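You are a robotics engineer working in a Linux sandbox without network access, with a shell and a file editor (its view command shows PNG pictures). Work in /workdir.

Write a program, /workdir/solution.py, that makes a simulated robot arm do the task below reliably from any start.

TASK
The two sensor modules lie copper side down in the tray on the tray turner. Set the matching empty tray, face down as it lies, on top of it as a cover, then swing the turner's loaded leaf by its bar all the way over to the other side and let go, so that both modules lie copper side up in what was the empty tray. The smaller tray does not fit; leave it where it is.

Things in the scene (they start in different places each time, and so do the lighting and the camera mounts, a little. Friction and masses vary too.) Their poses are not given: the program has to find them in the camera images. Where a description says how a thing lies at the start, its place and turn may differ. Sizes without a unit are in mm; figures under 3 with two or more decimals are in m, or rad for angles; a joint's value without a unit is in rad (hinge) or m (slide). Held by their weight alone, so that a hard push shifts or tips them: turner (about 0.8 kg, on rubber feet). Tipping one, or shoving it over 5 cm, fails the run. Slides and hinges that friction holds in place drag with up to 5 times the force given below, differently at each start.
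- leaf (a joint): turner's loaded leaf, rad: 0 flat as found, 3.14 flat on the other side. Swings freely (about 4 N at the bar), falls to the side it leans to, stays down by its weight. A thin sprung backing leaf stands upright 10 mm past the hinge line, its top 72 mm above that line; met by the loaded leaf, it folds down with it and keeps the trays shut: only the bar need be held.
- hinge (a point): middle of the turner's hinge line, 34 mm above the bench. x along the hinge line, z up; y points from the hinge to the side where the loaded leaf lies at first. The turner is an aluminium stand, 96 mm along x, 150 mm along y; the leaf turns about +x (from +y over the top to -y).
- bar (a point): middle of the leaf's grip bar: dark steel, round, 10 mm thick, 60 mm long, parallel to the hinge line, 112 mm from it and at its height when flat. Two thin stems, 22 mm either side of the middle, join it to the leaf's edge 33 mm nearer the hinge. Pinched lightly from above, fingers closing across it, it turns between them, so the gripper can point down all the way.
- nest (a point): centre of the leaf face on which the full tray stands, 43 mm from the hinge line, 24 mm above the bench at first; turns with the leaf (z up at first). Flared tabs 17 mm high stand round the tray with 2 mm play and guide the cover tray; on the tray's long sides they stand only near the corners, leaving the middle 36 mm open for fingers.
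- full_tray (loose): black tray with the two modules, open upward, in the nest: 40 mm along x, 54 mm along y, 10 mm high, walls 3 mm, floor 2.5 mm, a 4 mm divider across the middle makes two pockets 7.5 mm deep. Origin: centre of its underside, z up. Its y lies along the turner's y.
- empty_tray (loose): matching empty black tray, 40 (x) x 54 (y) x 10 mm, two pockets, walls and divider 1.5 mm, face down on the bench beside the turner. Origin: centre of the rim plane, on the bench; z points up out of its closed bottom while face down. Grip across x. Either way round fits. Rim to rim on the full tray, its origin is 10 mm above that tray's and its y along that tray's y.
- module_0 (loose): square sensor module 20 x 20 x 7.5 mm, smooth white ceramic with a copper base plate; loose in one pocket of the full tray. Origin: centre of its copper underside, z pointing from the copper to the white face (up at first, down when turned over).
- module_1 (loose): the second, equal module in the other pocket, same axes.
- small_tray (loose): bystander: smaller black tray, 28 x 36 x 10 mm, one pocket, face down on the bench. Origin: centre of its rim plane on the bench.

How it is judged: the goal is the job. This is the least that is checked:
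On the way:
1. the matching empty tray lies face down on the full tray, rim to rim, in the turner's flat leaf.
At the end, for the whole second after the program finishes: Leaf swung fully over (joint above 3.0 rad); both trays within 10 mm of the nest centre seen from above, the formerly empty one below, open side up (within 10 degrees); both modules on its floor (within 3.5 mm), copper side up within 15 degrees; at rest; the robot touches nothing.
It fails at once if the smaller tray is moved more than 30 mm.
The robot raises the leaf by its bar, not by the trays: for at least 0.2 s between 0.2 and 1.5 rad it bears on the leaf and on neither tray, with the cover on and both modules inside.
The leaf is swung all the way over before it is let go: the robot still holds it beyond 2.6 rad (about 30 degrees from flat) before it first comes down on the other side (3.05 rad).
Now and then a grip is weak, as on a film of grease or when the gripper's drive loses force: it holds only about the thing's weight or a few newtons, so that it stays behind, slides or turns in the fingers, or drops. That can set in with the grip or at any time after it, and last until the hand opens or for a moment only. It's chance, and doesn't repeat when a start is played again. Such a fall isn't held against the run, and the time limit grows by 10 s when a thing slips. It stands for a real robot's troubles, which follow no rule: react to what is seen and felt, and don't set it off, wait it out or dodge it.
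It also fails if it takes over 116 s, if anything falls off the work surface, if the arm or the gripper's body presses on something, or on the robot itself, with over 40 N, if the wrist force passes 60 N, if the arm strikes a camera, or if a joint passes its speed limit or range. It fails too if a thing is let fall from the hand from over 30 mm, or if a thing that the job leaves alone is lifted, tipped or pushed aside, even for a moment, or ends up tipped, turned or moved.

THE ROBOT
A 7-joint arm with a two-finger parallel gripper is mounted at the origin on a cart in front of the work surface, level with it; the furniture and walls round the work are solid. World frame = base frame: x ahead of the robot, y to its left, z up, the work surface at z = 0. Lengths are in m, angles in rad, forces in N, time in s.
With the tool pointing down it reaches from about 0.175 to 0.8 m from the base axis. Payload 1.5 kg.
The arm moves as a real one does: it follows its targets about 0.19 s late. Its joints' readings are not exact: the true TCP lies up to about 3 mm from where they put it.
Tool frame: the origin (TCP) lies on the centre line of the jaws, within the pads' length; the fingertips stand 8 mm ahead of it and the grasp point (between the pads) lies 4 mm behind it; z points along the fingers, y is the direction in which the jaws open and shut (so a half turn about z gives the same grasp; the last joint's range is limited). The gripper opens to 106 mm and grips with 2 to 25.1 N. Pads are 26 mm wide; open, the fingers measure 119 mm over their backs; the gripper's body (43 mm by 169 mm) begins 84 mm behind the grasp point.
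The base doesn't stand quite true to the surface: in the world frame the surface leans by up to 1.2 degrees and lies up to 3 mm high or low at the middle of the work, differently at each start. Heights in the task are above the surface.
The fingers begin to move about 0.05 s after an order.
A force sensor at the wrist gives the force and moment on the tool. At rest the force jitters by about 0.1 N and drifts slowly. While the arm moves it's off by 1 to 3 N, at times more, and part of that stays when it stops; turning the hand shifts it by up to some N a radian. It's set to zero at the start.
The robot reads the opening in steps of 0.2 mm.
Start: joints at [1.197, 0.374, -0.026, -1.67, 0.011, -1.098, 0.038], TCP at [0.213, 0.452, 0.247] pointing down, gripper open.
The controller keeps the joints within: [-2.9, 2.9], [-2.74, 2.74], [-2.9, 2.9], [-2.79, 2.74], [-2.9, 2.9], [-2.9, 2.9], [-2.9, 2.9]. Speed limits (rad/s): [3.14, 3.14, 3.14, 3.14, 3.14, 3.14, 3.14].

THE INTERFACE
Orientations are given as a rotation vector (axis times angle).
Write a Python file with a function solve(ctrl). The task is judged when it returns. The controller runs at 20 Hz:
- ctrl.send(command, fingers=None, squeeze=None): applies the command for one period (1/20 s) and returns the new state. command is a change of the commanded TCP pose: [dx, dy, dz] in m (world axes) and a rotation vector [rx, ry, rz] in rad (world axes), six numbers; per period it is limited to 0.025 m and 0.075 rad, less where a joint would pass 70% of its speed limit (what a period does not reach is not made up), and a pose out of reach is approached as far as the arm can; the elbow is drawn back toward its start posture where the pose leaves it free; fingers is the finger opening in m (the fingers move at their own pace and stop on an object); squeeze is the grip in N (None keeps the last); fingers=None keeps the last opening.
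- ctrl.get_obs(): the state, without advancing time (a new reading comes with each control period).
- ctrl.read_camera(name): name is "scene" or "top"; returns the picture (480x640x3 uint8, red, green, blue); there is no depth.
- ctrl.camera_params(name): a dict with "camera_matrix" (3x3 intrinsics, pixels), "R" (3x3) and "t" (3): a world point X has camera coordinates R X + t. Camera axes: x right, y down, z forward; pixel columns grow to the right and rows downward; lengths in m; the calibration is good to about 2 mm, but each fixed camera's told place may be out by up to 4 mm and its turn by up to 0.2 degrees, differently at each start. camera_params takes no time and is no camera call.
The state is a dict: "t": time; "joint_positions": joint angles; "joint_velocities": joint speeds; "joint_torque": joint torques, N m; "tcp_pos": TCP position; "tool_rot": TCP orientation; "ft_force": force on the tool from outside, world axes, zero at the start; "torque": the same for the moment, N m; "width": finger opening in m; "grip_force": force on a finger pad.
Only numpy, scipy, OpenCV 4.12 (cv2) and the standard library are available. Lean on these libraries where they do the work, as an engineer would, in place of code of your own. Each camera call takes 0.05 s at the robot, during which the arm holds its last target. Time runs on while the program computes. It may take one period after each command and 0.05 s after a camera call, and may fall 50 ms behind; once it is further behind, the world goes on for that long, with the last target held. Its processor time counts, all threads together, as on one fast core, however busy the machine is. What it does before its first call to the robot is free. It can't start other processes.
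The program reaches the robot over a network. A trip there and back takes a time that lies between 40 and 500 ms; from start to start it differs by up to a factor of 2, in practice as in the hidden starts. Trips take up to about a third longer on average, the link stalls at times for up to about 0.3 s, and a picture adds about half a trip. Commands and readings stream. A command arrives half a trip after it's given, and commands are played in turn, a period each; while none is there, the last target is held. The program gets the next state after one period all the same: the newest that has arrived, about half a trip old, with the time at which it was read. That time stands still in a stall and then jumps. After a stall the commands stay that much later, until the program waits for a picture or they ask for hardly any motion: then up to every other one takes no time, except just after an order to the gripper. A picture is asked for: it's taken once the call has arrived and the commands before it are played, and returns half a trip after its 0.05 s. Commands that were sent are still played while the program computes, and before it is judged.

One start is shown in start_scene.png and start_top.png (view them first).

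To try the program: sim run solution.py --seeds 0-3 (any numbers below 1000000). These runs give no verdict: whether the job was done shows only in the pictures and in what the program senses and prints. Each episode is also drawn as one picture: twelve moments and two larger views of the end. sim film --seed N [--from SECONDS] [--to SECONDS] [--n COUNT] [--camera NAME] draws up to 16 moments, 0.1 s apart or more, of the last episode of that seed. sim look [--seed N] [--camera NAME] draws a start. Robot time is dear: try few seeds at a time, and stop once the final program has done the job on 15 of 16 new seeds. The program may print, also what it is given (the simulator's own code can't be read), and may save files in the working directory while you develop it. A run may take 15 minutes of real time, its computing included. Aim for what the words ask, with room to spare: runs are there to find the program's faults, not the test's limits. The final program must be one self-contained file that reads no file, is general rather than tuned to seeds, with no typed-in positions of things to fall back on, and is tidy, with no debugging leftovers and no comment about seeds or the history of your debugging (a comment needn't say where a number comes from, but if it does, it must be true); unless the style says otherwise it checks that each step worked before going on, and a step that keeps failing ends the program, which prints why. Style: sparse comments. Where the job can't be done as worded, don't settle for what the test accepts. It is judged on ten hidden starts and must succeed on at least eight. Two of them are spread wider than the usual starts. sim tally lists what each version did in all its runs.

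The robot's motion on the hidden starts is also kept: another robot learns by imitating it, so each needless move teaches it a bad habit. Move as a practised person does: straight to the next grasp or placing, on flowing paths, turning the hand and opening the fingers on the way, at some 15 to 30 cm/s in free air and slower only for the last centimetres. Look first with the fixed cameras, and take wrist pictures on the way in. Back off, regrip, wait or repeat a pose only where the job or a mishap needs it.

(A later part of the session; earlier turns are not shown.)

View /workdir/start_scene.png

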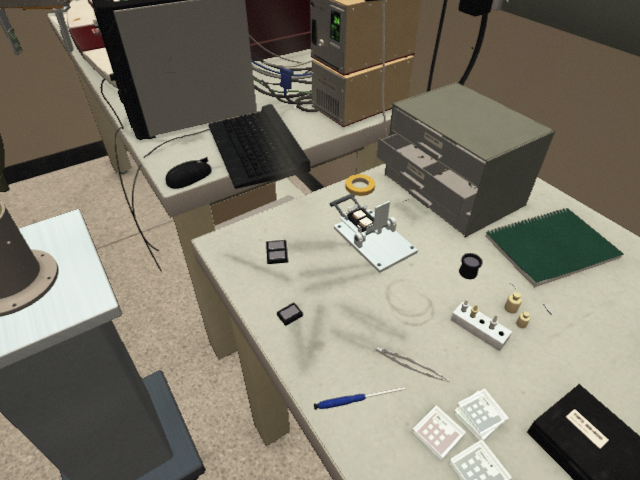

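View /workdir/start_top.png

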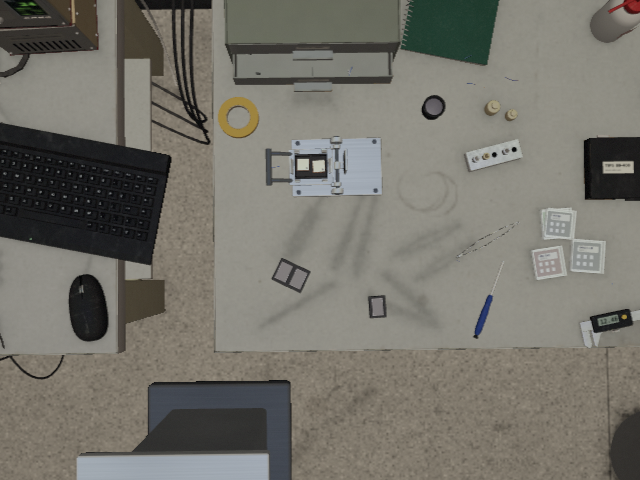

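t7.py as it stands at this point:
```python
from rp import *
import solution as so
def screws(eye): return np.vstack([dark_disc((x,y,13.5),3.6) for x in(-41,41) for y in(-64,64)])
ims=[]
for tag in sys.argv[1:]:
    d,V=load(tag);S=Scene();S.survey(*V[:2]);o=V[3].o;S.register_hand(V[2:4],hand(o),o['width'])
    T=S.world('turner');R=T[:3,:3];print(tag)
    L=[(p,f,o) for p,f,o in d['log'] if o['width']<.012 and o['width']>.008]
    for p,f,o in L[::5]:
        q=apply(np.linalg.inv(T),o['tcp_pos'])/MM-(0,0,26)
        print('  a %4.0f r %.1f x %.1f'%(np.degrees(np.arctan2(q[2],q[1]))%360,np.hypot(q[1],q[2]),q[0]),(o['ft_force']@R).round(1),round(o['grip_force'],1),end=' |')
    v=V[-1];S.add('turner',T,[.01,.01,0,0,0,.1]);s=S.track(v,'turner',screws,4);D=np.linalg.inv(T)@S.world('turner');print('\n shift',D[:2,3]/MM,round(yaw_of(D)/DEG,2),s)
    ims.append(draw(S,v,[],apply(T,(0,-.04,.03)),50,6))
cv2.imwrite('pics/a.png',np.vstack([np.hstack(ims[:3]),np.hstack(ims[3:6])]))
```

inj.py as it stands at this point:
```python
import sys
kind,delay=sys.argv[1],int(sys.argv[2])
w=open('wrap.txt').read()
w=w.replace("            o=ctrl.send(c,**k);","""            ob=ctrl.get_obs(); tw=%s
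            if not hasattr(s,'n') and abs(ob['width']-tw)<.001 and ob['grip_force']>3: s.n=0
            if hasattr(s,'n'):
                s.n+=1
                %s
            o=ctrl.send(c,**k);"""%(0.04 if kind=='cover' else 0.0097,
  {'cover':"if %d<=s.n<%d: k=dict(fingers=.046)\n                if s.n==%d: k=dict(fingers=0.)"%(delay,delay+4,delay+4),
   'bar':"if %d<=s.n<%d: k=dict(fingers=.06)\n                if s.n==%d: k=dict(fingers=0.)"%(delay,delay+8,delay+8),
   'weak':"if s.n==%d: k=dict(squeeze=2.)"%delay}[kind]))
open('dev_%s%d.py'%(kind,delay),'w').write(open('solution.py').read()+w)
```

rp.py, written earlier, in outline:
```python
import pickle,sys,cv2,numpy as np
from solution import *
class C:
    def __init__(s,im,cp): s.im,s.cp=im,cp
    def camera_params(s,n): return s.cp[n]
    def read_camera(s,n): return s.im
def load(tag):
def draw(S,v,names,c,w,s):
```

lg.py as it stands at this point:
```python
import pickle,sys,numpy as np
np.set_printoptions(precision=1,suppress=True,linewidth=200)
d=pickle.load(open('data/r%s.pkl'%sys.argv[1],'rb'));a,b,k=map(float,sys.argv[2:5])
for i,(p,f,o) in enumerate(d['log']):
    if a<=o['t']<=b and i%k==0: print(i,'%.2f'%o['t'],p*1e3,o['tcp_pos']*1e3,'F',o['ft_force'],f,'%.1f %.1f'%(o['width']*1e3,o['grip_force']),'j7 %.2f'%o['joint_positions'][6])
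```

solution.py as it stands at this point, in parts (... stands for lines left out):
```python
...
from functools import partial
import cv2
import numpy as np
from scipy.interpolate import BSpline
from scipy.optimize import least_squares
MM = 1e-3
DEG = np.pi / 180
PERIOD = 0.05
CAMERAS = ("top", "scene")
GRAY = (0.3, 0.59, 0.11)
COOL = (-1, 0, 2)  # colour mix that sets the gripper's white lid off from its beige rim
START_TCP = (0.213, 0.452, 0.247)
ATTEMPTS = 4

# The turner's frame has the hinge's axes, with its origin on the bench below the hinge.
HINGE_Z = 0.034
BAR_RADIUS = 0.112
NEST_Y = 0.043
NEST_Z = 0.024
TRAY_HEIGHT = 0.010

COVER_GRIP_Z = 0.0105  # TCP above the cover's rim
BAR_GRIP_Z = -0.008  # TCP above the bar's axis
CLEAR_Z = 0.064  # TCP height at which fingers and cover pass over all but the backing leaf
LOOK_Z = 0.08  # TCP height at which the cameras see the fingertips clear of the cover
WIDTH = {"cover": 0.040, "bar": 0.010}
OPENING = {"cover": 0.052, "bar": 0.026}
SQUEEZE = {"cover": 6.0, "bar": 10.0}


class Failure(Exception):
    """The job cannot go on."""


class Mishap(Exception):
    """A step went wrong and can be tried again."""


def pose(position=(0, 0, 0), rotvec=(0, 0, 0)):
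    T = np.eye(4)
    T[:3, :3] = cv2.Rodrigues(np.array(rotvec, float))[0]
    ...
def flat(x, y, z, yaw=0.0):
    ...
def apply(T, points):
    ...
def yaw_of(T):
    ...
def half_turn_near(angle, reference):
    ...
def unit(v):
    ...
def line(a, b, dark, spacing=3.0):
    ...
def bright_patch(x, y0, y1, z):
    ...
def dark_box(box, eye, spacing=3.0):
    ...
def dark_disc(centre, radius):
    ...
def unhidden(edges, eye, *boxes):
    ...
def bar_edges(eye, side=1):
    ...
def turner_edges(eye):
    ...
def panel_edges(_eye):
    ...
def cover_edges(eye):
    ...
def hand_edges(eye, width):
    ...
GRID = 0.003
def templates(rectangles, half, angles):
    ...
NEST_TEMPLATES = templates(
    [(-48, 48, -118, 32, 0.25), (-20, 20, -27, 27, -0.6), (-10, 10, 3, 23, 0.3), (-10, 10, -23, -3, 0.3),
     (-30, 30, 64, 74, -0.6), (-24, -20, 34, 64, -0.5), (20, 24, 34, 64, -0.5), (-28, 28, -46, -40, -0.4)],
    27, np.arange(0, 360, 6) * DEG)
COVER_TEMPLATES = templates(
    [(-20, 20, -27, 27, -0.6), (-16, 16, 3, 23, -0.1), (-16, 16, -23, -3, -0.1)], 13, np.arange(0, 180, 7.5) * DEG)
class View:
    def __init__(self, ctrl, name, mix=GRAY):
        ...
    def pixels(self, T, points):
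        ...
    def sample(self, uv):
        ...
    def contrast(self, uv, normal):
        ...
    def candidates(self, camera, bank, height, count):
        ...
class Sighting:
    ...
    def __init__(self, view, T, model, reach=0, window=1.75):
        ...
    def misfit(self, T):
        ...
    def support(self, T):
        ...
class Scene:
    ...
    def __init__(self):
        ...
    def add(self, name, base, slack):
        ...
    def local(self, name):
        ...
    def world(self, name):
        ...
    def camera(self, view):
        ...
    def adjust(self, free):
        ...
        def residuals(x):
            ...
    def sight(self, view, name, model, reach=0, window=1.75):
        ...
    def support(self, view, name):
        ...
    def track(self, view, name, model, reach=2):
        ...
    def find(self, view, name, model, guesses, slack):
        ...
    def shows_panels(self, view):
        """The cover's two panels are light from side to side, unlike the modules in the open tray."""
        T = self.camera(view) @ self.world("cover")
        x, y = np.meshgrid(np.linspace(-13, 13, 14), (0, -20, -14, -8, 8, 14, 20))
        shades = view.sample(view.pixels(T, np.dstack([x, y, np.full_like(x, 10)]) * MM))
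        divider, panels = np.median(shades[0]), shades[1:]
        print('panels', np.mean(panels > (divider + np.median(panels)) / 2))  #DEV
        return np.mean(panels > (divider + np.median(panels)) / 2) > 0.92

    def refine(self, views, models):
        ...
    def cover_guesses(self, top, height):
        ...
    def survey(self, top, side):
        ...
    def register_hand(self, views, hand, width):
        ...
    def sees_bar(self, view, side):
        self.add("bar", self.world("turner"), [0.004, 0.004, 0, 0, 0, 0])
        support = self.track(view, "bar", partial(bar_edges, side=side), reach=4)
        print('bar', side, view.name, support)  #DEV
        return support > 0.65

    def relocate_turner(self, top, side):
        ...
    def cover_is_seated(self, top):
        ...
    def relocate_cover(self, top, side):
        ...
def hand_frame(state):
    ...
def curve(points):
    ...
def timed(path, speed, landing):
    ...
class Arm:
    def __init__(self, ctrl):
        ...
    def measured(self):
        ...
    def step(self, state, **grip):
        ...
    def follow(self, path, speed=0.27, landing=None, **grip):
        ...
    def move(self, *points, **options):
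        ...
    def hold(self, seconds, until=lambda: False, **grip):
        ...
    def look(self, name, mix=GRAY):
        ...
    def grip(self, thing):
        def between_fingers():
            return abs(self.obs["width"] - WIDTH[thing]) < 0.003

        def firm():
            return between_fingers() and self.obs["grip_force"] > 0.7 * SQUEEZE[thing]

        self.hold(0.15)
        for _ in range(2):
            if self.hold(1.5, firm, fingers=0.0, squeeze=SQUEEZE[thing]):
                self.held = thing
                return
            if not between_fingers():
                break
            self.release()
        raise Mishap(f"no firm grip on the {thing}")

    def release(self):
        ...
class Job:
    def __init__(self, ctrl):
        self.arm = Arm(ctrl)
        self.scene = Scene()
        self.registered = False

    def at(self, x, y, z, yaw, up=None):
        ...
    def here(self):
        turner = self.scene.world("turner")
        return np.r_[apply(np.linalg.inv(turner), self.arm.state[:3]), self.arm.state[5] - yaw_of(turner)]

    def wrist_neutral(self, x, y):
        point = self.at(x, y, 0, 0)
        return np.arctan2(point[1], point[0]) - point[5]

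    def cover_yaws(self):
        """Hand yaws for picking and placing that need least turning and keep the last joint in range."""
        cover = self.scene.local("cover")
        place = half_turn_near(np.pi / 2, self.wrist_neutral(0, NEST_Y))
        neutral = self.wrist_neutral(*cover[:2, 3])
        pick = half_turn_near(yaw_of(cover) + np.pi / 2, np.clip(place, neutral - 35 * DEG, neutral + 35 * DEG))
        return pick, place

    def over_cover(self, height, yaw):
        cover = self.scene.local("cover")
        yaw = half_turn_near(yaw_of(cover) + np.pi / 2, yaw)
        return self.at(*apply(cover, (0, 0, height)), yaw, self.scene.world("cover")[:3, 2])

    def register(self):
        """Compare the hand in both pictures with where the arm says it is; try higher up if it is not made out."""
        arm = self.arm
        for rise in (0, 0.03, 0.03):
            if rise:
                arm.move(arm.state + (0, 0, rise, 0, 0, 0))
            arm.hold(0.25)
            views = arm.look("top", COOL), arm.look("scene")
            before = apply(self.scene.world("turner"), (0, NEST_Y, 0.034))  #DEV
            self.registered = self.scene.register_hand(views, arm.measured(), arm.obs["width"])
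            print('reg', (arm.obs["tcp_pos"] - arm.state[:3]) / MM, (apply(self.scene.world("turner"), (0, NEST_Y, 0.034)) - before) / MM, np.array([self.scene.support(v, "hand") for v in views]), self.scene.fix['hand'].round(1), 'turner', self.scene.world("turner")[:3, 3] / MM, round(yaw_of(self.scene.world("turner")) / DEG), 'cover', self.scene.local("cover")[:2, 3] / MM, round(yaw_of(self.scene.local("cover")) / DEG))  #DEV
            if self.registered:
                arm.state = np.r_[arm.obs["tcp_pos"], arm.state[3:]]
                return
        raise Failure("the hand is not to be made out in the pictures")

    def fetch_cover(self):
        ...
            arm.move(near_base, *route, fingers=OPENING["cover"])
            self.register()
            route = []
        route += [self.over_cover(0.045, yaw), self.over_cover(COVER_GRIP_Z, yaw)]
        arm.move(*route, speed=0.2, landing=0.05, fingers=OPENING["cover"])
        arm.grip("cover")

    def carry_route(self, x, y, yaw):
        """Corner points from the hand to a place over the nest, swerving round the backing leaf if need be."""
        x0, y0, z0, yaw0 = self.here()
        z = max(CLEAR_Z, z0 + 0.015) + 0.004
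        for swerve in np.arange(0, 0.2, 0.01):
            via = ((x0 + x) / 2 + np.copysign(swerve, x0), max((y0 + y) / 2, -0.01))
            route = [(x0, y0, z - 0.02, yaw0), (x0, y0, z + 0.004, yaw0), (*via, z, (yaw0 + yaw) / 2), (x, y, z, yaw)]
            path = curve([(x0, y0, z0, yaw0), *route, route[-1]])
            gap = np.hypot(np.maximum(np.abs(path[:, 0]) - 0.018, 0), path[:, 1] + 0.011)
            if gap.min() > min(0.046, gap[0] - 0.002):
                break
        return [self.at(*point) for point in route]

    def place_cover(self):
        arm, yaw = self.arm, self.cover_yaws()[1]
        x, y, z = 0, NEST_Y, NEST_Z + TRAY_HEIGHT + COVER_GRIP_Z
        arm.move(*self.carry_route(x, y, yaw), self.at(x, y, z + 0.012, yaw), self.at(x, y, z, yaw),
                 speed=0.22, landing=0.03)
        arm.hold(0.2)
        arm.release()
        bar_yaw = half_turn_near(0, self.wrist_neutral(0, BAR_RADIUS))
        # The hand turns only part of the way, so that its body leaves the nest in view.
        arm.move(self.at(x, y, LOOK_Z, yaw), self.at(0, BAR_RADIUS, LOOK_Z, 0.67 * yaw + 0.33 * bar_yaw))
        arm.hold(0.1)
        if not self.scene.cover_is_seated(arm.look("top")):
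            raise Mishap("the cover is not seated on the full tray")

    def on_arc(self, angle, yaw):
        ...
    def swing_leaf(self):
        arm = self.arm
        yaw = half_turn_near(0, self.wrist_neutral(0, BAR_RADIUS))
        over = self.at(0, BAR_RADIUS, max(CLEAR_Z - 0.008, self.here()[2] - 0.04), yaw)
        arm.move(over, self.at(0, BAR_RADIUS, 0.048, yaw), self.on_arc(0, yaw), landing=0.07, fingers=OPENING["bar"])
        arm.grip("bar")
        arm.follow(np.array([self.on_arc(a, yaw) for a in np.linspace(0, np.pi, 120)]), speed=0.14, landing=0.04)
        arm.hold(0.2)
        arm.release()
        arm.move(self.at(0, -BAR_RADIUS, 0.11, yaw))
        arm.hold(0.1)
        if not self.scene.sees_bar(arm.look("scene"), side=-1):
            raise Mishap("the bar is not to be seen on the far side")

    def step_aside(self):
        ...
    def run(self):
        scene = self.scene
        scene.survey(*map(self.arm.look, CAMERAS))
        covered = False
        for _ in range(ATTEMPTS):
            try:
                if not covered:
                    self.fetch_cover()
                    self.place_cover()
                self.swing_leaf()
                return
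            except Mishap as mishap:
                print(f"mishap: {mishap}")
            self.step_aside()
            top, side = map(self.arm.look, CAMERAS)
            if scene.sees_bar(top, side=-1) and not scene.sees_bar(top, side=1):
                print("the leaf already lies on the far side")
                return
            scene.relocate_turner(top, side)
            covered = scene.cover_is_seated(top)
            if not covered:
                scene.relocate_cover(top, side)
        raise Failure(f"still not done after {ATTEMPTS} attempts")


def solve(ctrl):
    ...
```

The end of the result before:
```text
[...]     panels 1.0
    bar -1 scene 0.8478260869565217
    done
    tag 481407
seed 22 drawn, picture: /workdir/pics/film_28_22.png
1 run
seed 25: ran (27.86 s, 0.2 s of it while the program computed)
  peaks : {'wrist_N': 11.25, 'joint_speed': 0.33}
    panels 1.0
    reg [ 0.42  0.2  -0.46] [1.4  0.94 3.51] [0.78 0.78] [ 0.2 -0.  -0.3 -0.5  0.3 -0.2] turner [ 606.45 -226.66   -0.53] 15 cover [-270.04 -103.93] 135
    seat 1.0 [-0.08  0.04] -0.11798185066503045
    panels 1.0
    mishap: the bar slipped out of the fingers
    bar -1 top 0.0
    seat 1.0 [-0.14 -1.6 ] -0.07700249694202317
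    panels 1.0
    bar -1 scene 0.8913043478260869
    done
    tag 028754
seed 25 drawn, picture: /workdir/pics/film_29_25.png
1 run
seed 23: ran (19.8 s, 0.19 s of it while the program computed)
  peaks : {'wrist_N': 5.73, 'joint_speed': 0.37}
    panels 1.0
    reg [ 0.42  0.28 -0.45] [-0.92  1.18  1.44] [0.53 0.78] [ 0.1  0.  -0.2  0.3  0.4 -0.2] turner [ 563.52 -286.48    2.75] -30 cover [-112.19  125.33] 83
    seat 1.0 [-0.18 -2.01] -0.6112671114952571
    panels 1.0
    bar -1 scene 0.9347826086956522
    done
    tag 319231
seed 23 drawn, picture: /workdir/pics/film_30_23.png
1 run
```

```bash
cd /workdir; python3 - <<'E'
import pickle,numpy as np
np.set_printoptions(precision=1,suppress=True,linewidth=200)
for tag in '319231 648341 309500 028754'.split():
    L=pickle.load(open('data/r%s.pkl'%tag,'rb'))['log'];c=[i for i,l in enumerate(L) if abs(l[2]['width']-.04)<.0005][0];print(tag)
    for p,f,o in L[c-6:c+10]: print('  %.1f %.1f Fz %.1f w %.1f g %.1f'%(p[2]*1e3,o['tcp_pos'][2]*1e3,o['ft_force'][2],o['width']*1e3,o['grip_force']),end=' |')
    print()
E
python3 t7.py 319231 175665 309500 481407 648341 028754 2>&1 | head -4
```

```text
319231
  11.5 21.3 Fz 0.9 w 52.1 g 0.0 |  11.5 18.4 Fz 0.5 w 52.1 g 0.0 |  11.5 14.5 Fz 0.2 w 52.1 g 0.0 |  11.5 13.2 Fz 0.4 w 52.1 g 0.0 |  11.5 12.4 Fz 0.4 w 51.7 g 0.0 |  11.5 12.0 Fz 0.5 w 47.1 g 0.0 |  11.5 11.6 Fz 1.9 w 40.0 g 6.0 |  12.5 11.6 Fz 5.0 w 40.0 g 6.0 |  14.9 11.6 Fz 4.6 w 40.0 g 6.0 |  19.1 11.6 Fz 5.7 w 40.0 g 6.0 |  25.0 11.3 Fz 1.1 w 40.0 g 4.0 |  32.6 10.7 Fz 0.0 w 40.0 g 3.0 |  41.7 10.2 Fz -0.1 w 40.0 g 2.8 |  49.8 10.3 Fz -0.2 w 40.0 g 2.8 |  56.2 10.6 Fz -0.1 w 40.0 g 2.8 |  60.9 12.0 Fz -0.1 w 40.0 g 2.8 |
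648341
  8.5 16.2 Fz -0.9 w 52.1 g 0.0 |  8.5 14.0 Fz -0.0 w 52.1 g 0.0 |  8.5 12.8 Fz -0.5 w 52.1 g 0.0 |  8.5 10.9 Fz -0.3 w 52.1 g 0.0 |  8.5 9.5 Fz 0.2 w 52.1 g 0.0 |  8.5 9.1 Fz 0.0 w 48.3 g 0.0 |  8.5 8.4 Fz 8.0 w 40.0 g 6.0 |  9.5 8.4 Fz 3.8 w 40.0 g 6.0 |  11.9 8.5 Fz 4.1 w 40.0 g 6.0 |  16.2 8.5 Fz 4.1 w 40.0 g 6.0 |  22.2 8.3 Fz 0.6 w 40.0 g 5.4 |  30.0 7.5 Fz 0.6 w 40.0 g 4.3 |  39.1 7.2 Fz 0.6 w 40.0 g 4.1 |  47.3 7.3 Fz -0.1 w 40.0 g 4.1 |  53.7 7.3 Fz -0.1 w 40.0 g 4.1 |  58.3 7.5 Fz -0.4 w 40.0 g 4.1 |
309500
  14.5 22.1 Fz 0.2 w 52.1 g 0.0 |  14.5 19.5 Fz 0.2 w 52.1 g 0.0 |  14.5 17.4 Fz -1.1 w 52.1 g 0.0 |  14.5 16.1 Fz -0.4 w 52.1 g 0.0 |  14.5 15.8 Fz -0.5 w 52.1 g 0.0 |  14.5 15.4 Fz -0.4 w 52.1 g 0.0 |  14.5 14.0 Fz 0.2 w 40.0 g 6.0 |  15.5 14.0 Fz -0.3 w 40.0 g 6.0 |  18.0 14.0 Fz 2.7 w 40.0 g 6.0 |  22.4 14.0 Fz 1.0 w 40.0 g 6.0 |  28.5 14.0 Fz 1.0 w 40.0 g 6.0 |  36.3 14.0 Fz 1.0 w 40.0 g 6.0 |  45.3 14.0 Fz 1.1 w 40.0 g 6.0 |  52.8 14.0 Fz 1.1 w 40.0 g 6.0 |  58.6 14.0 Fz -0.3 w 40.0 g 6.0 |  62.7 14.0 Fz -0.1 w 40.0 g 6.0 |
028754
  14.3 19.9 Fz -0.2 w 52.1 g 0.0 |  14.3 17.8 Fz 0.3 w 52.1 g 0.0 |  14.3 17.0 Fz 0.6 w 52.1 g 0.0 |  14.3 17.0 Fz 0.6 w 52.1 g 0.0 |  14.3 17.0 Fz 0.6 w 52.1 g 0.0 |  14.3 17.0 Fz 0.6 w 52.1 g 0.0 |  14.3 13.6 Fz 0.5 w 40.0 g 2.7 |  14.3 13.7 Fz 0.4 w 40.0 g 6.0 |  15.3 13.6 Fz 1.0 w 40.0 g 6.0 |  17.7 13.6 Fz 0.2 w 40.0 g 6.0 |  22.0 13.6 Fz -0.1 w 40.0 g 6.0 |  27.9 13.6 Fz -0.2 w 40.0 g 6.0 |  35.5 13.6 Fz 0.1 w 40.0 g 6.0 |  44.5 13.7 Fz 0.0 w 40.0 g 6.0 |  52.2 13.7 Fz -0.2 w 40.0 g 6.0 |  58.3 13.8 Fz -0.1 w 40.0 g 6.0 |
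panels 1.0
319231
  a  360 r 113.0 x -0.2 [-0.3 -0.3  0.3] 10.0 |  a  360 r 112.9 x -0.3 [ 0.1  0.5 -1.7] 10.0 |  a  360 r 112.9 x -0.3 [ 0.8  1.  -3.9] 10.0 |  a    8 r 112.5 x -0.7 [ 0.3  3.4 -2.3] 2.0 |  a   26 r 112.6 x -0.6 [ 0.9  4.3 -2.5] 2.0 |  a   92 r 111.8 x 2.1 [1.9 1.5 1.6] 2.0 |  a  110 r 112.2 x 0.8 [1.8 0.3 0.1] 2.0 |  a  129 r 111.7 x -0.2 [ 2.1 -0.   1.5] 2.0 |  a  149 r 111.2 x -0.7 [ 2.4 -1.1 -0.3] 2.0 |  a  166 r 111.3 x -0.9 [-0.4 -1.3 -1.7] 2.0 |  a  176 r 111.3 x -0.8 [-0.6 -1.2 -1.6] 2.0 |  a  179 r 111.2 x -0.7 [-1.9 -0.2  0.3] 2.0 |
 shift [-0.18 -0.64] -0.02 0.75
```

```bash
cd /workdir; sed -i 's/"bar": 10.0}/"bar": 7.0}/; s/COVER_GRIP_Z = 0.0105/COVER_GRIP_Z = 0.011/; s/        self.hold(0.15)/        self.hold(0.2)/' solution.py
cat > f.sh <<'E'
python3 inj.py $1 $2; sim run dev_$1$2.py --seeds $3 2>&1 | grep -v 'printed\|panels\|1 run'| sed 's/\(\.[0-9][0-9]\)[0-9]*\([^0-9]\)/\1\2/g; s/(forces.*limit)//'
E
sh f.sh cover 36 22; sh f.sh cover 24 20;  sh f.sh cover 22 23; sh f.sh bar 22 25; sh f.sh bar 38 21
```

```text
seed 22: ran (25.36 s, 0.44 s of it while the program computed)
  peaks : {'wrist_N': 7.33, 'joint_speed': 0.28}
    reg [ 0.39  0.21 -0.49] [1.85 0.79 0.23] [0.9  0.78] [ 0.2 -0.1  0.1 -0.3  0.1 -0.9] turner [ 617.85 -199.     -2.02] 32 cover [-189.62  -63.46] 108
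    mishap: the cover slipped out of the fingers
    bar -1 top 0.0
    seat 0.80 [-1.13  0.51] 0.89822143660682
    reloc [-88.5   61.56  -0.47] [0.01 0.03 1.  ] 0.67 0.5367647058823529
    seat 0.42 [0.47 0.1 ] -0.07952586061137085
    mishap: the cover is not seated on the full tray
    bar -1 top 0.0
    seat 0.45 [0.43 0.1 ] -0.33927515976691697
    stopped: the cover is not to be seen lying face down
    tag 481407
seed 22 drawn, picture: /workdir/pics/film_31_22.png
seed 20: ran (29.67 s, 0.33 s of it while the program computed)
  peaks : {'wrist_N': 12.91, 'joint_speed': 0.33}
    reg [ 0.46  0.24 -0.43] [-0.81  2.56 -0.22] [0.51 0.66] [ 0.1  0.1  0.1  0.3  0.3 -0.5] turner [ 522.13 -294.39    1.01] 0 cover [   0.06 -153.99] 129
    mishap: the cover slipped out of the fingers
    bar -1 top 0.15217391304347827
    seat 0.57 [-0.19  0.13] -3.560385388270165
    reloc [  -3.99 -150.24   -0.36] [0.   0.01 1.  ] 1.0 1.0
    seat 1.0 [-1.53  1.06] 0.04697958210497813
    bar -1 scene 0.9347826086956522
    done
    tag 175665
seed 20 drawn, picture: /workdir/pics/film_32_20.png
seed 23: ran (27.39 s, 0.25 s of it while the program computed)
  peaks : {'wrist_N': 10.24, 'joint_speed': 0.37}
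    reg [ 0.4   0.26 -0.47] [-0.92  1.14  1.35] [0.54 0.78] [ 0.1  0.  -0.2  0.4  0.4 -0.4] turner [ 563.52 -286.52    2.65] -30 cover [-112.19  125.32] 83
    mishap: the cover slipped out of the fingers
    bar -1 top 0.0
    seat 0.72 [-1.15 -0.15] -1.6918843795389178
    reloc [-74.49  93.93  -0.44] [0.   0.01 1.  ] 0.99 0.9779411764705882
    seat 1.0 [ 0.46 -1.98] -0.28935886861955
    bar -1 scene 0.9347826086956522
    done
    tag 319231
seed 23 drawn, picture: /workdir/pics/film_33_23.png
seed 25: ran (21.07 s, 0.14 s of it while the program computed)
  peaks : {'wrist_N': 6.54, 'joint_speed': 0.33}
    reg [ 0.4   0.2  -0.46] [1.37 0.94 3.44] [0.79 0.79] [ 0.2 -0.  -0.3 -0.5  0.4 -0.2] turner [ 606.42 -226.67   -0.59] 15 cover [-270.04 -103.93] 135
    seat 1.0 [-0.11  0.07] -0.330070412411266
    bar -1 scene 0.8695652173913043
    done
    tag 028754
seed 25 drawn, picture: /workdir/pics/film_34_25.png
seed 21: ran (21.28 s, 0.21 s of it while the program computed)
  peaks : {'wrist_N': 15.52, 'joint_speed': 0.32}
    reg [ 0.44  0.24 -0.45] [-2.1  -2.7   0.79] [0.6  0.77] [-0.1  0.   0.   0.4  0.1 -1.7] turner [ 501.98 -171.03    1.5 ] -7 cover [ -66.54 -258.22] 8
    seat 1.0 [1.07 0.44] -0.8303141800104958
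    bar -1 scene 0.9565217391304348
    done
    tag 309500
seed 21 drawn, picture: /workdir/pics/film_35_21.png
```

```bash
cd /workdir; cat > pv.py <<'E'
from rp import *
d,V=load(sys.argv[1]);S=Scene();S.survey(*V[:2]);T=S.world('turner')
ims=[draw(S,v,[],apply(T,(-.03,.043,.03)),60,4) for v in V[4:]]
while len(ims)%4: ims.append(ims[0]*0)
cv2.imwrite('pics/a.png',np.vstack([np.hstack(ims[i:i+4]) for i in range(0,len(ims),4)]))
E
python3 pv.py 481407; python3 lg.py 028754 14 18.5 3;python3 lg.py 309500 14.5 18.5 3
```

View /workdir/pics/a.png

```text
panels 1.0
231 14.08 [ 577.9 -118.3   25.2] [ 579.  -118.3   52. ] F [-0.6 -0.2  0.5] 0.026 25.9 0.0 j7 -0.15
234 14.21 [ 577.9 -118.3   25.2] [ 578.6 -118.5   45.5] F [0.4 0.2 0.4] 0.026 25.9 0.0 j7 -0.17
237 14.38 [ 577.9 -118.3   25.2] [ 577.2 -117.8   31.6] F [0.9 0.4 0.8] 0.0 25.9 0.0 j7 -0.18
240 14.49 [ 577.9 -118.3   25.2] [ 577.1 -117.7   26.6] F [-0.5 -0.2  0.3] 0.0 25.9 0.0 j7 -0.19
243 14.68 [ 577.9 -118.3   25.2] [ 578.1 -117.9   25.1] F [-0.5 -0.   0.4] 0.0 17.0 0.0 j7 -0.20
246 14.80 [ 577.9 -118.3   28.7] [ 577.9 -116.9   25. ] F [-1.4  2.   1.9] 0.0 9.7 7.0 j7 -0.21
249 14.94 [ 578.6 -120.    46. ] [ 577.9 -116.8   24.9] F [-1.9  2.8  3.4] 0.0 9.7 7.0 j7 -0.22
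252 15.12 [ 580.3 -125.4   66.2] [ 577.9 -116.9   24.9] F [-2.1  3.1  2.6] 0.0 9.7 7.0 j7 -0.23
255 15.28 [ 582.9 -134.4   84.9] [ 577.7 -117.    27.6] F [ 0.9  2.7 -4.3] 0.0 9.7 7.0 j7 -0.24
258 15.43 [ 586.3 -146.6  101.6] [ 578.4 -119.    44.9] F [-0.2  1.3 -2.7] 0.0 9.7 7.0 j7 -0.25
261 15.57 [ 590.4 -161.6  115.6] [ 580.7 -124.2   63.9] F [-0.6  1.2 -3.2] 0.0 9.7 7.0 j7 -0.27
264 15.72 [ 595.1 -178.8  126.5] [ 583.6 -133.3   82.7] F [-0.1  2.3 -2.9] 0.0 9.7 7.0 j7 -0.30
267 15.87 [ 600.1 -197.8  133.9] [ 586.8 -144.5   98.5] F [-1.9  3.2 -1. ] 0.06 9.7 7.0 j7 -0.32
270 16.01 [ 605.4 -217.7  137.5] [ 590.3 -157.5  111.4] F [-0.9  3.1  0.2] 0.06 9.7 7.0 j7 -0.35
273 16.18 [ 610.7 -238.   137.2] [ 594.9 -174.7  124.4] F [-0.8  1.6 -1. ] 0.06 13.5 1.1 j7 -0.38
276 16.32 [ 615.8 -257.8  133. ] [ 598.7 -193.9  131.4] F [-1.1  1.6 -0.5] 0.0 39.4 0.9 j7 -0.41
279 16.48 [ 620.6 -276.6  125.1] [ 603.6 -211.7  136.8] F [-2.9  4.9  5.5] 0.0 59.2 2.2 j7 -0.44
282 16.62 [ 625.  -293.6  113.6] [ 609.7 -231.1  137.7] F [0.  3.1 2. ] 0.0 50.9 0.7 j7 -0.46
285 16.78 [ 628.6 -308.3   99.2] [ 614.5 -254.1  133.4] F [-1.4  2.1  1.1] 0.0 15.8 0.4 j7 -0.49
288 16.91 [ 631.5 -320.1   82.1] [ 618.6 -269.9  127.7] F [0.  1.5 2.2] 0.0 9.7 7.0 j7 -0.51
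291 17.08 [ 633.5 -328.7   63.1] [ 623.8 -290.8  115.8] F [-0.1  1.3  1.7] 0.0 9.7 7.0 j7 -0.54
294 17.23 [ 634.5 -333.6   43.4] [ 627.4 -305.5  103.2] F [-0.1 -0.7  2.5] 0.0 9.7 7.0 j7 -0.55
297 17.38 [ 634.7 -334.7   33.6] [ 630.7 -318.8   87.1] F [-0.4 -3.7  2.3] 0.0 9.7 7.0 j7 -0.57
300 17.52 [ 634.7 -334.9   28.6] [ 633.1 -329.1   69. ] F [-0.1 -4.7  2.6] 0.0 9.5 6.9 j7 -0.58
303 17.67 [ 634.7 -335.    26.6] [ 634.4 -332.3   49.6] F [ 0.9 -3.6  0. ] 0.0 9.1 6.6 j7 -0.58
306 17.79 [ 634.7 -335.    26.6] [ 634.3 -333.    37.5] F [ 1.2 -4.1 -0.5] 0.0 8.9 6.8 j7 -0.59
309 17.98 [ 634.7 -335.    26.6] [ 634.5 -334.1   29.4] F [ 0.2 -2.3 -0.7] 0.026 8.9 7.0 j7 -0.59
312 18.12 [ 634.7 -335.    26.6] [ 634.6 -334.3   26.9] F [-0.4 -2.2 -0.2] 0.026 8.9 7.0 j7 -0.59
315 18.25 [ 634.7 -335.    26.6] [ 635.  -332.7   26.1] F [-0.   0.9  0.2] 0.026 15.0 0.0 j7 -0.59
318 18.37 [ 634.7 -334.9   30. ] [ 636.4 -331.2   26. ] F [0.1 0.4 0.6] 0.026 24.9 0.0 j7 -0.59
243 14.50 [515.1 -59.9  27.3] [516.5 -59.9  48.9] F [0.7 0.3 0.8] 0.026 25.9 0.0 j7 0.25
246 14.64 [515.1 -59.9  27.3] [515.4 -59.7  37.6] F [ 0.1  0.2 -0.6] 0.0 25.9 0.0 j7 0.24
249 14.79 [515.1 -59.9  27.3] [514.2 -59.5  29.1] F [-0.1 -0.  -0.2] 0.0 25.9 0.0 j7 0.23
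252 14.96 [515.1 -59.9  27.3] [514.7 -59.6  27.2] F [0.1 0.  0.1] 0.0 22.4 0.0 j7 0.22
255 15.07 [515.1 -59.9  27.3] [515.  -60.   27.1] F [-0.1 -0.1  0.5] 0.0 9.7 7.0 j7 0.21
258 15.24 [515.2 -60.2  35.3] [515.  -60.   27.1] F [-0.7 -0.4  1.5] 0.0 9.7 7.0 j7 0.20
261 15.38 [515.  -63.3  55. ] [515. -60.  27.] F [-0.9 -0.6  2.4] 0.0 9.7 7.0 j7 0.19
264 15.55 [514.3 -70.2  74.8] [515.  -60.   27.2] F [ 0.1 -1.4 -2.7] 0.0 9.7 7.0 j7 0.19
267 15.70 [513.2 -80.6  92.9] [515.1 -60.2  35.6] F [ 3.1 -1.4 -4. ] 0.0 9.7 7.0 j7 0.17
270 15.84 [511.7 -94.2 108.7] [515.1 -62.6  53.1] F [ 1.6 -0.3 -3.5] 0.0 9.7 7.0 j7 0.16
273 16.00 [ 509.9 -110.5  121.8] [514.8 -68.8  73.5] F [-0.3  0.6 -4.5] 0.0 9.7 7.0 j7 0.13
276 16.14 [ 507.8 -128.9  131.5] [514.1 -77.3  90.5] F [ 0.3  3.4 -2.5] 0.0 9.7 7.0 j7 0.10
279 16.25 [ 505.4 -148.8  137.6] [513.7 -86.6 102.5] F [ 1.2  5.1 -3. ] 0.0 9.7 7.0 j7 0.08
282 16.45 [ 503.  -169.5  139.9] [ 511.4 -109.1  120.7] F [-0.   5.1  1.2] 0.0 9.7 7.0 j7 0.03
285 16.59 [ 500.5 -190.2  138.3] [ 509.9 -124.9  130.9] F [0.4 7.1 7.3] 0.0 9.7 7.0 j7 -0.01
288 16.73 [ 498.  -210.3  132.8] [ 508.  -142.3  138.3] F [-1.4  6.4 13.5] 0.0 9.7 7.0 j7 -0.05
291 16.91 [ 495.7 -229.   123.7] [ 504.3 -173.2  143.1] F [-1.   1.9  9.2] 0.0 9.7 7.0 j7 -0.10
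294 17.05 [ 493.6 -245.6  111.2] [ 501.7 -193.7  141.5] F [0.8 0.7 9.3] 0.06 9.7 7.0 j7 -0.14
297 17.19 [ 491.8 -259.7   95.8] [ 499.  -213.6  136.1] F [ 2.6 -0.8  6.1] 0.06 9.7 7.0 j7 -0.17
300 17.35 [ 490.3 -270.7   78. ] [ 494.2 -230.5  123.5] F [-0.   0.  -1.4] 0.0 28.7 0.0 j7 -0.21
303 17.51 [ 489.2 -278.2   58.5] [ 493.7 -247.6  111.1] F [-0.5 -1.9  5.2] 0.0 57.2 0.9 j7 -0.24
306 17.62 [ 488.6 -281.6   40.7] [ 491.8 -263.4  100.9] F [-1.7 -6.   7.3] 0.0 59.8 3.7 j7 -0.26
309 17.78 [ 488.5 -282.2   33.6] [ 490.5 -268.7   79.5] F [-1.3 -0.2 -0.4] 0.0 34.1 0.0 j7 -0.28
312 17.93 [ 488.5 -282.3   29.6] [ 488.8 -281.2   61.5] F [-1.  -6.3  0.8] 0.0 9.7 7.0 j7 -0.29
315 18.07 [ 488.4 -282.4   28.6] [ 488.9 -282.6   45.7] F [ 0.  -4.3  0.7] 0.0 9.7 7.0 j7 -0.30
318 18.25 [ 488.4 -282.4   28.6] [ 488.8 -283.2   34.5] F [-1.1 -4.4  0.3] 0.026 9.7 7.0 j7 -0.30
321 18.40 [ 488.4 -282.4   28.6] [ 488.8 -282.9   30.1] F [-1.1 -4.3 -0.1] 0.026 9.7 7.0 j7 -0.30
```

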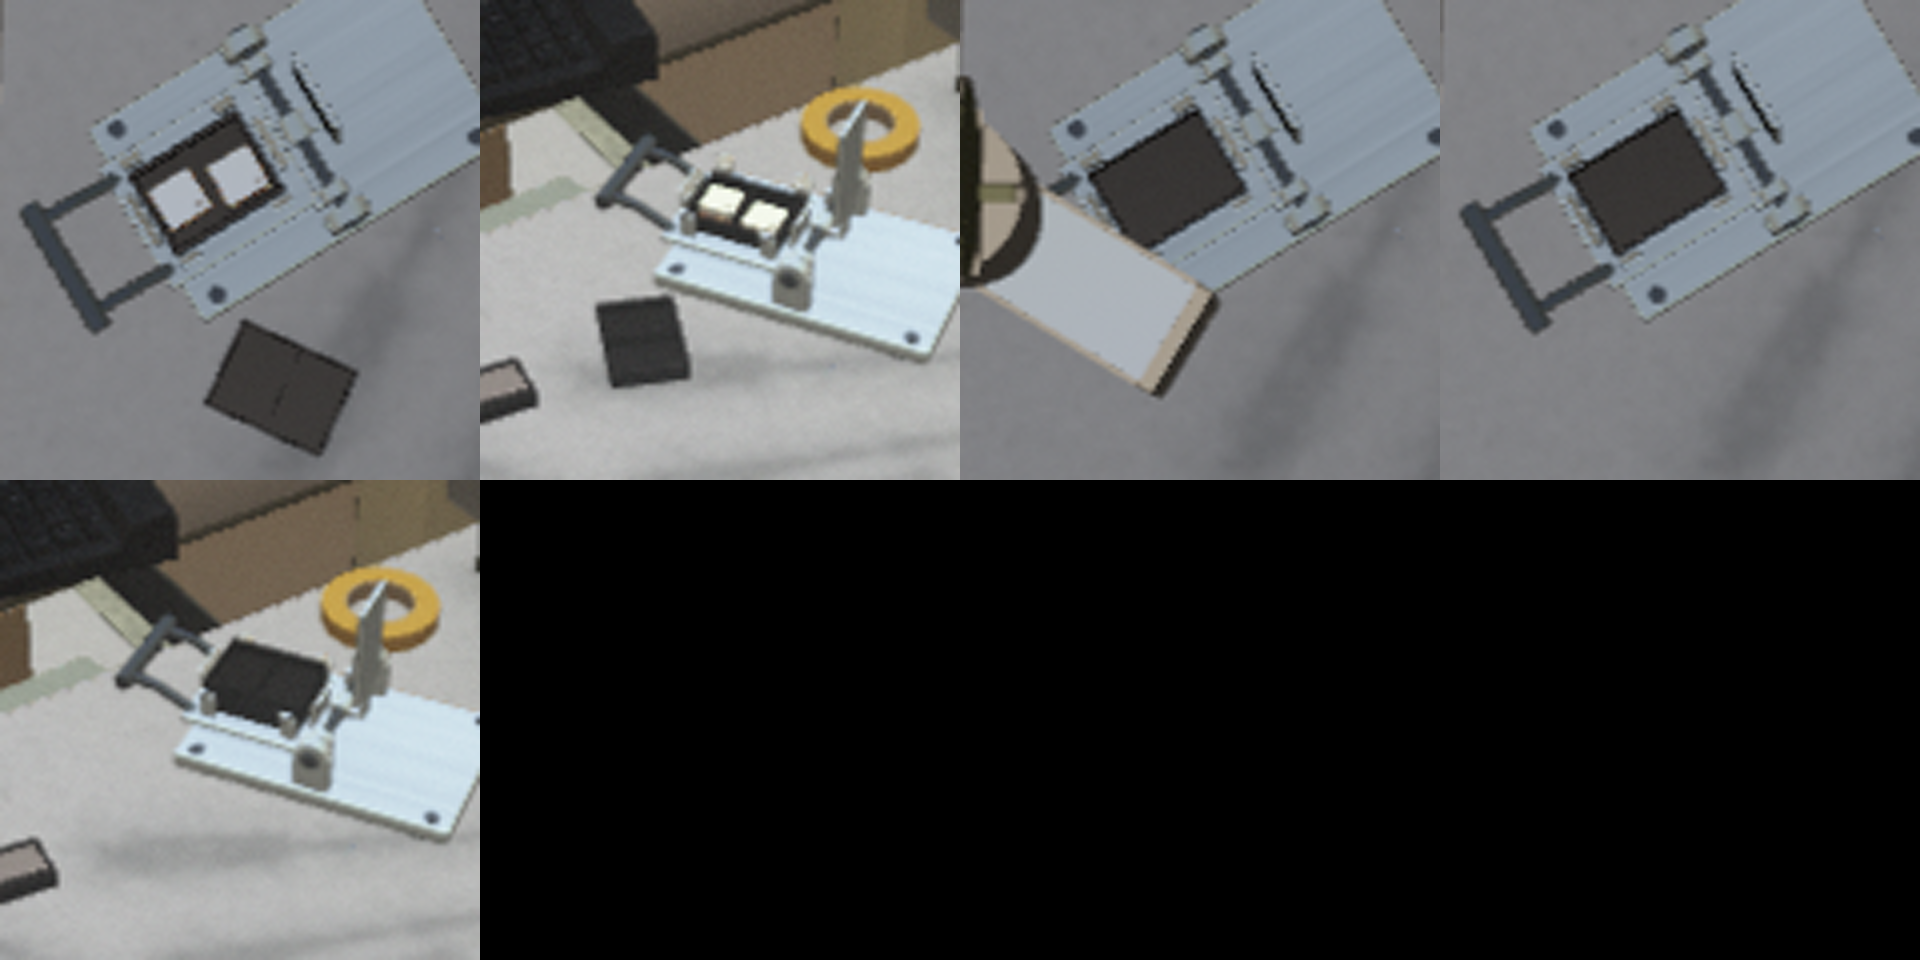

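```bash
cd /workdir; python3 - <<'E'
s=open('solution.py').read()
s=''.join(l for l in s.splitlines(True) if '#DEV' not in l)
def rep(a,b):
    global s
    assert s.count(a)==1,a
    s=s.replace(a,b)
rep('''        """The cover's two panels are light from side to side, unlike the modules in the open tray."""''','''        """Face down, the cover shows two light panels; an open tray is dark or shows only the narrower modules."""''')
rep('''        divider, panels = np.median(shades[0]), shades[1:]
        return np.mean(panels > (divider + np.median(panels)) / 2) > 0.92
''','''        dark, light = np.median(shades[0]), np.median(shades[1:])
        return light > 1.2 * dark and np.mean(shades[1:] > (dark + light) / 2) > 0.92
''')
rep('''        support = self.track(view, "bar", partial(bar_edges, side=side), reach=4)
        return support > 0.65
''','''        return self.track(view, "bar", partial(bar_edges, side=side), reach=4) > 0.65
''')
rep("class Mishap(Exception)","class Mishap(Failure)")
rep("ATTEMPTS = 4","ATTEMPTS = 5")
rep('"cover": 0.052','"cover": 0.051')
rep("        self.registered = False\n","")
a=s.index("    def register(self)");b=s.index("    def carry_route")
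s=s[:a]+'''    def route_to_cover(self):
        hover = self.over_cover(LOOK_Z)
        return [np.r_[hover[:2], 0.17, hover[3:]], hover]

    def approach(self):
        """Go above the cover and compare the hand in both pictures with where the arm says it is."""
        arm, route = self.arm, self.route_to_cover()
        # Keep near the base while passing the desk beside the bench.
        near_base = np.r_[arm.state[0] + 0.05, 0.12, 0.22, 0, 0, 0.6 * arm.state[5] + 0.4 * route[0][5]]
        arm.move(near_base, *route, fingers=OPENING["cover"])
        for rise in (0, 0.03, 0.03):
            if rise:
                arm.move(arm.state + (0, 0, rise, 0, 0, 0))
            arm.hold(0.25)
            views = arm.look("top", COOL), arm.look("scene")
            if self.scene.register_hand(views, arm.measured(), arm.obs["width"]):
                arm.state = np.r_[arm.obs["tcp_pos"], arm.state[3:]]
                return
        raise Failure("the hand is not to be made out in the pictures")

    def fetch_cover(self):
        arm, descent = self.arm, [self.over_cover(0.045), self.over_cover(COVER_GRIP_Z)]
        if np.linalg.norm(arm.state[:2] - descent[0][:2]) > 0.03:
            descent = self.route_to_cover() + descent
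        arm.move(*descent, speed=0.2, landing=0.05, fingers=OPENING["cover"])
        arm.grip("cover")

'''+s[b:]
a=s.index("    def cover_yaws");b=s.index("    def route_to_cover")
s=s[:a]+'''    def nest_yaw(self):
        return half_turn_near(np.pi / 2, self.wrist_neutral(0, NEST_Y))

    def bar_yaw(self):
        return half_turn_near(0, self.wrist_neutral(0, BAR_RADIUS))

    def over_cover(self, height):
        """Hand state above the cover, turned the way round that is nearer the nest's and keeps the wrist in range."""
        cover = self.scene.local("cover")
        neutral = self.wrist_neutral(*cover[:2, 3])
        preferred = np.clip(self.nest_yaw(), neutral - 35 * DEG, neutral + 35 * DEG)
        yaw = half_turn_near(yaw_of(cover) + np.pi / 2, preferred)
        return self.at(*apply(cover, (0, 0, height)), yaw, self.scene.world("cover")[:3, 2])

'''+s[b:]
rep("arm, yaw = self.arm, self.cover_yaws()[1]","arm, yaw = self.arm, self.nest_yaw()")
rep("        bar_yaw = half_turn_near(0, self.wrist_neutral(0, BAR_RADIUS))\n","")
rep("0.67 * yaw + 0.33 * bar_yaw","0.7 * yaw + 0.3 * self.bar_yaw()")
rep('''        arm = self.arm
        yaw = half_turn_near(0, self.wrist_neutral(0, BAR_RADIUS))
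''','''        arm, yaw = self.arm, self.bar_yaw()
''')
rep("(x0, y0, z - 0.02, yaw0)","(x0, y0, 0.35 * z0 + 0.65 * z, yaw0)")
rep("        covered = False\n","        self.approach()\n        covered = False\n")
rep("speed=0.14, landing=0.04","speed=0.15, landing=0.04")
open('solution.py','w').write(s)
E
sed -n '/^# A hand state/,$p' solution.py; awk 'length>120' solution.py
```

```text
# A hand state is (x, y, z, tilt about x, tilt about y, yaw), with the fingers pointing down.

def hand_frame(state):
    return pose(state[:3], (*state[3:5], 0)) @ flat(0, 0, 0, state[5])


def curve(points):
    """A dense path from the first to the last point that rounds the corners at the others."""
    degree = min(2, len(points) - 1)
    knots = np.r_[[0] * degree, np.linspace(0, 1, len(points) - degree + 1), [1] * degree]
    return BSpline(knots, np.array(points), degree)(np.linspace(0, 1, 300))


def timed(path, speed, landing):
    """Resample a path by periods, easing in and out, and slowing to `landing` speed for the last centimetre."""
    acceleration, turn_rate = 0.7, 1.25
    steps = np.diff(path, axis=0)
    moves = np.linalg.norm(steps[:, :3], axis=1)
    ds = np.maximum(moves, np.linalg.norm(steps[:, 3:], axis=1) * speed / turn_rate) + 1e-9
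    bend = np.r_[0, np.linalg.norm(np.diff(steps[:, :3] / ds[:, None], axis=0), axis=1) / ds[1:], 0]
    s = np.r_[0, np.cumsum(ds)]
    limit = np.minimum(speed ** 2, acceleration / (bend + 1e-9))
    if landing:
        limit[s > s[-1] - 0.01] = landing ** 2
    limit[[0, -1]] = 0
    ramp = 2 * acceleration * s
    limit = np.minimum.accumulate(limit - ramp) + ramp
    limit = np.minimum.accumulate((limit + ramp)[::-1])[::-1] - ramp
    v = np.sqrt(np.maximum(limit, 1e-8))
    t = np.r_[0, np.cumsum(2 * ds / (v[1:] + v[:-1]))]
    ticks = np.linspace(0, t[-1], int(t[-1] / PERIOD) + 2)[1:]
    return np.column_stack([np.interp(ticks, t, column) for column in path.T])


class Arm:
    def __init__(self, ctrl):
        self.ctrl = ctrl
        self.obs = ctrl.get_obs()
        self.state = np.r_[START_TCP, 0, 0, yaw_of(self.measured())]
        self.held, self.opening, self.guarded = None, self.obs["width"], True

    def measured(self):
        return pose(self.obs["tcp_pos"], self.obs["tool_rot"]) @ pose(rotvec=(np.pi, 0, 0))

    def step(self, state, **grip):
        turn = cv2.Rodrigues(hand_frame(state)[:3, :3] @ hand_frame(self.state)[:3, :3].T)[0].ravel()
        self.obs = self.ctrl.send(np.r_[state[:3] - self.state[:3], turn], **grip)
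        self.state = state
        self.opening = grip.get("fingers") or self.opening
        if self.held and self.obs["width"] < WIDTH[self.held] - 0.005:
            raise Mishap(f"the {self.held} slipped out of the fingers")
        if self.guarded and np.linalg.norm(self.obs["ft_force"]) > (40 if self.held == "bar" else 22):
            raise Mishap("the hand ran into something")

    def follow(self, path, speed=0.27, landing=None, **grip):
        for state in timed(path, speed, landing):
            self.step(state, **grip)

    def move(self, *points, **options):
        self.follow(curve([self.state, *points]), **options)

    def hold(self, seconds, until=lambda: False, **grip):
        for _ in range(round(seconds / PERIOD)):
            self.step(self.state, **grip)
            if until():
                return True
        return False

    def look(self, name, mix=GRAY):
        view = View(self.ctrl, name, mix)
        self.obs = self.ctrl.get_obs()
        return view

    def grip(self, thing):
        def between_fingers():
            return abs(self.obs["width"] - WIDTH[thing]) < 0.003

        def firm():
            return between_fingers() and self.obs["grip_force"] > 0.7 * SQUEEZE[thing]

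        self.hold(0.2)
        for _ in range(2):
            if self.hold(1.5, firm, fingers=0.0, squeeze=SQUEEZE[thing]):
                self.held = thing
                return
            if not between_fingers():
                break
            self.release()
        raise Mishap(f"no firm grip on the {thing}")

    def release(self):
        self.held = None
        if not self.hold(2.0, lambda: self.obs["width"] > self.opening - 0.006, fingers=self.opening):
            raise Failure("the fingers do not open")


class Job:
    def __init__(self, ctrl):
        self.arm = Arm(ctrl)
        self.scene = Scene()

    def at(self, x, y, z, yaw, up=None):
        """Hand state for a place and yaw in the turner's frame, square to the bench or to the axis `up`."""
        turner = self.scene.world("turner")
        up = turner[:3, 2] if up is None else up
        return np.r_[apply(turner, (x, y, z)), -up[1], up[0], yaw + yaw_of(turner)]

    def here(self):
        turner = self.scene.world("turner")
        return np.r_[apply(np.linalg.inv(turner), self.arm.state[:3]), self.arm.state[5] - yaw_of(turner)]

    def wrist_neutral(self, x, y):
        point = self.at(x, y, 0, 0)
        return np.arctan2(point[1], point[0]) - point[5]

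    def nest_yaw(self):
        return half_turn_near(np.pi / 2, self.wrist_neutral(0, NEST_Y))

    def bar_yaw(self):
        return half_turn_near(0, self.wrist_neutral(0, BAR_RADIUS))

    def over_cover(self, height):
        """Hand state above the cover, turned the way round that is nearer the nest's and keeps the wrist in range."""
        cover = self.scene.local("cover")
        neutral = self.wrist_neutral(*cover[:2, 3])
        preferred = np.clip(self.nest_yaw(), neutral - 35 * DEG, neutral + 35 * DEG)
        yaw = half_turn_near(yaw_of(cover) + np.pi / 2, preferred)
        return self.at(*apply(cover, (0, 0, height)), yaw, self.scene.world("cover")[:3, 2])

    def route_to_cover(self):
        hover = self.over_cover(LOOK_Z)
        return [np.r_[hover[:2], 0.17, hover[3:]], hover]

    def approach(self):
        """Go above the cover and compare the hand in both pictures with where the arm says it is."""
        arm, route = self.arm, self.route_to_cover()
        # Keep near the base while passing the desk beside the bench.
        near_base = np.r_[arm.state[0] + 0.05, 0.12, 0.22, 0, 0, 0.6 * arm.state[5] + 0.4 * route[0][5]]
        arm.move(near_base, *route, fingers=OPENING["cover"])
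        for rise in (0, 0.03, 0.03):
            if rise:
                arm.move(arm.state + (0, 0, rise, 0, 0, 0))
            arm.hold(0.25)
            views = arm.look("top", COOL), arm.look("scene")
            if self.scene.register_hand(views, arm.measured(), arm.obs["width"]):
                arm.state = np.r_[arm.obs["tcp_pos"], arm.state[3:]]
                return
        raise Failure("the hand is not to be made out in the pictures")

    def fetch_cover(self):
        arm, descent = self.arm, [self.over_cover(0.045), self.over_cover(COVER_GRIP_Z)]
        if np.linalg.norm(arm.state[:2] - descent[0][:2]) > 0.03:
            descent = self.route_to_cover() + descent
        arm.move(*descent, speed=0.2, landing=0.05, fingers=OPENING["cover"])
        arm.grip("cover")

    def carry_route(self, x, y, yaw):
        """Corner points from the hand to a place over the nest, swerving round the backing leaf if need be."""
        x0, y0, z0, yaw0 = self.here()
        z = max(CLEAR_Z, z0 + 0.015) + 0.004
        for swerve in np.arange(0, 0.2, 0.01):
            via = ((x0 + x) / 2 + np.copysign(swerve, x0), max((y0 + y) / 2, -0.01))
            route = [(x0, y0, 0.35 * z0 + 0.65 * z, yaw0), (x0, y0, z + 0.004, yaw0), (*via, z, (yaw0 + yaw) / 2), (x, y, z, yaw)]
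            path = curve([(x0, y0, z0, yaw0), *route, route[-1]])
            gap = np.hypot(np.maximum(np.abs(path[:, 0]) - 0.018, 0), path[:, 1] + 0.011)
            if gap.min() > min(0.046, gap[0] - 0.002):
                break
        return [self.at(*point) for point in route]

    def place_cover(self):
        arm, yaw = self.arm, self.nest_yaw()
        x, y, z = 0, NEST_Y, NEST_Z + TRAY_HEIGHT + COVER_GRIP_Z
        arm.move(*self.carry_route(x, y, yaw), self.at(x, y, z + 0.012, yaw), self.at(x, y, z, yaw),
                 speed=0.22, landing=0.03)
        arm.hold(0.2)
        arm.release()
        # The hand turns only part of the way, so that its body leaves the nest in view.
        arm.move(self.at(x, y, LOOK_Z, yaw), self.at(0, BAR_RADIUS, LOOK_Z, 0.7 * yaw + 0.3 * self.bar_yaw()))
        arm.hold(0.1)
        if not self.scene.cover_is_seated(arm.look("top")):
            raise Mishap("the cover is not seated on the full tray")

    def on_arc(self, angle, yaw):
        return self.at(0, BAR_RADIUS * np.cos(angle), HINGE_Z + BAR_GRIP_Z + BAR_RADIUS * np.sin(angle), yaw)

    def swing_leaf(self):
        arm, yaw = self.arm, self.bar_yaw()
        over = self.at(0, BAR_RADIUS, max(CLEAR_Z - 0.008, self.here()[2] - 0.04), yaw)
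        arm.move(over, self.at(0, BAR_RADIUS, 0.048, yaw), self.on_arc(0, yaw), landing=0.07, fingers=OPENING["bar"])
        arm.grip("bar")
        arm.follow(np.array([self.on_arc(a, yaw) for a in np.linspace(0, np.pi, 120)]), speed=0.15, landing=0.04)
        arm.hold(0.2)
        arm.release()
        arm.move(self.at(0, -BAR_RADIUS, 0.11, yaw))
        arm.hold(0.1)
        if not self.scene.sees_bar(arm.look("scene"), side=-1):
            raise Mishap("the bar is not to be seen on the far side")

    def step_aside(self):
        """Lift the hand clear and move it to the left of the things, out of both cameras' way."""
        arm = self.arm
        things = np.array([self.scene.world("cover")[:2, 3], self.at(0, BAR_RADIUS, 0, 0)[:2]])
        z = max(arm.state[2] + 0.03, 0.18)
        raised = np.r_[arm.state[:2], z, 0, 0, arm.state[5]]
        aside = np.r_[things[:, 0].min() - 0.06, min(things[:, 1].max() + 0.12, 0.05), raised[2:]]
        arm.guarded = False
        arm.release()
        arm.move((arm.state + raised) / 2, raised, aside)
        arm.guarded = True
        arm.hold(0.1)

    def run(self):
        scene = self.scene
        scene.survey(*map(self.arm.look, CAMERAS))
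        self.approach()
        covered = False
        for _ in range(ATTEMPTS):
            try:
                if not covered:
                    self.fetch_cover()
                    self.place_cover()
                self.swing_leaf()
                return
            except Mishap as mishap:
                print(f"mishap: {mishap}")
            self.step_aside()
            top, side = map(self.arm.look, CAMERAS)
            if scene.sees_bar(top, side=-1) and not scene.sees_bar(top, side=1):
                print("the leaf already lies on the far side")
                return
            scene.relocate_turner(top, side)
            covered = scene.cover_is_seated(top)
            if not covered:
                scene.relocate_cover(top, side)
        raise Failure(f"still not done after {ATTEMPTS} attempts")


def solve(ctrl):
    try:
        Job(ctrl).run()
        print("done")
    except Failure as failure:
        print(f"stopped: {failure}")
            route = [(x0, y0, 0.35 * z0 + 0.65 * z, yaw0), (x0, y0, z + 0.004, yaw0), (*via, z, (yaw0 + yaw) / 2), (x, y, z, yaw)]
```

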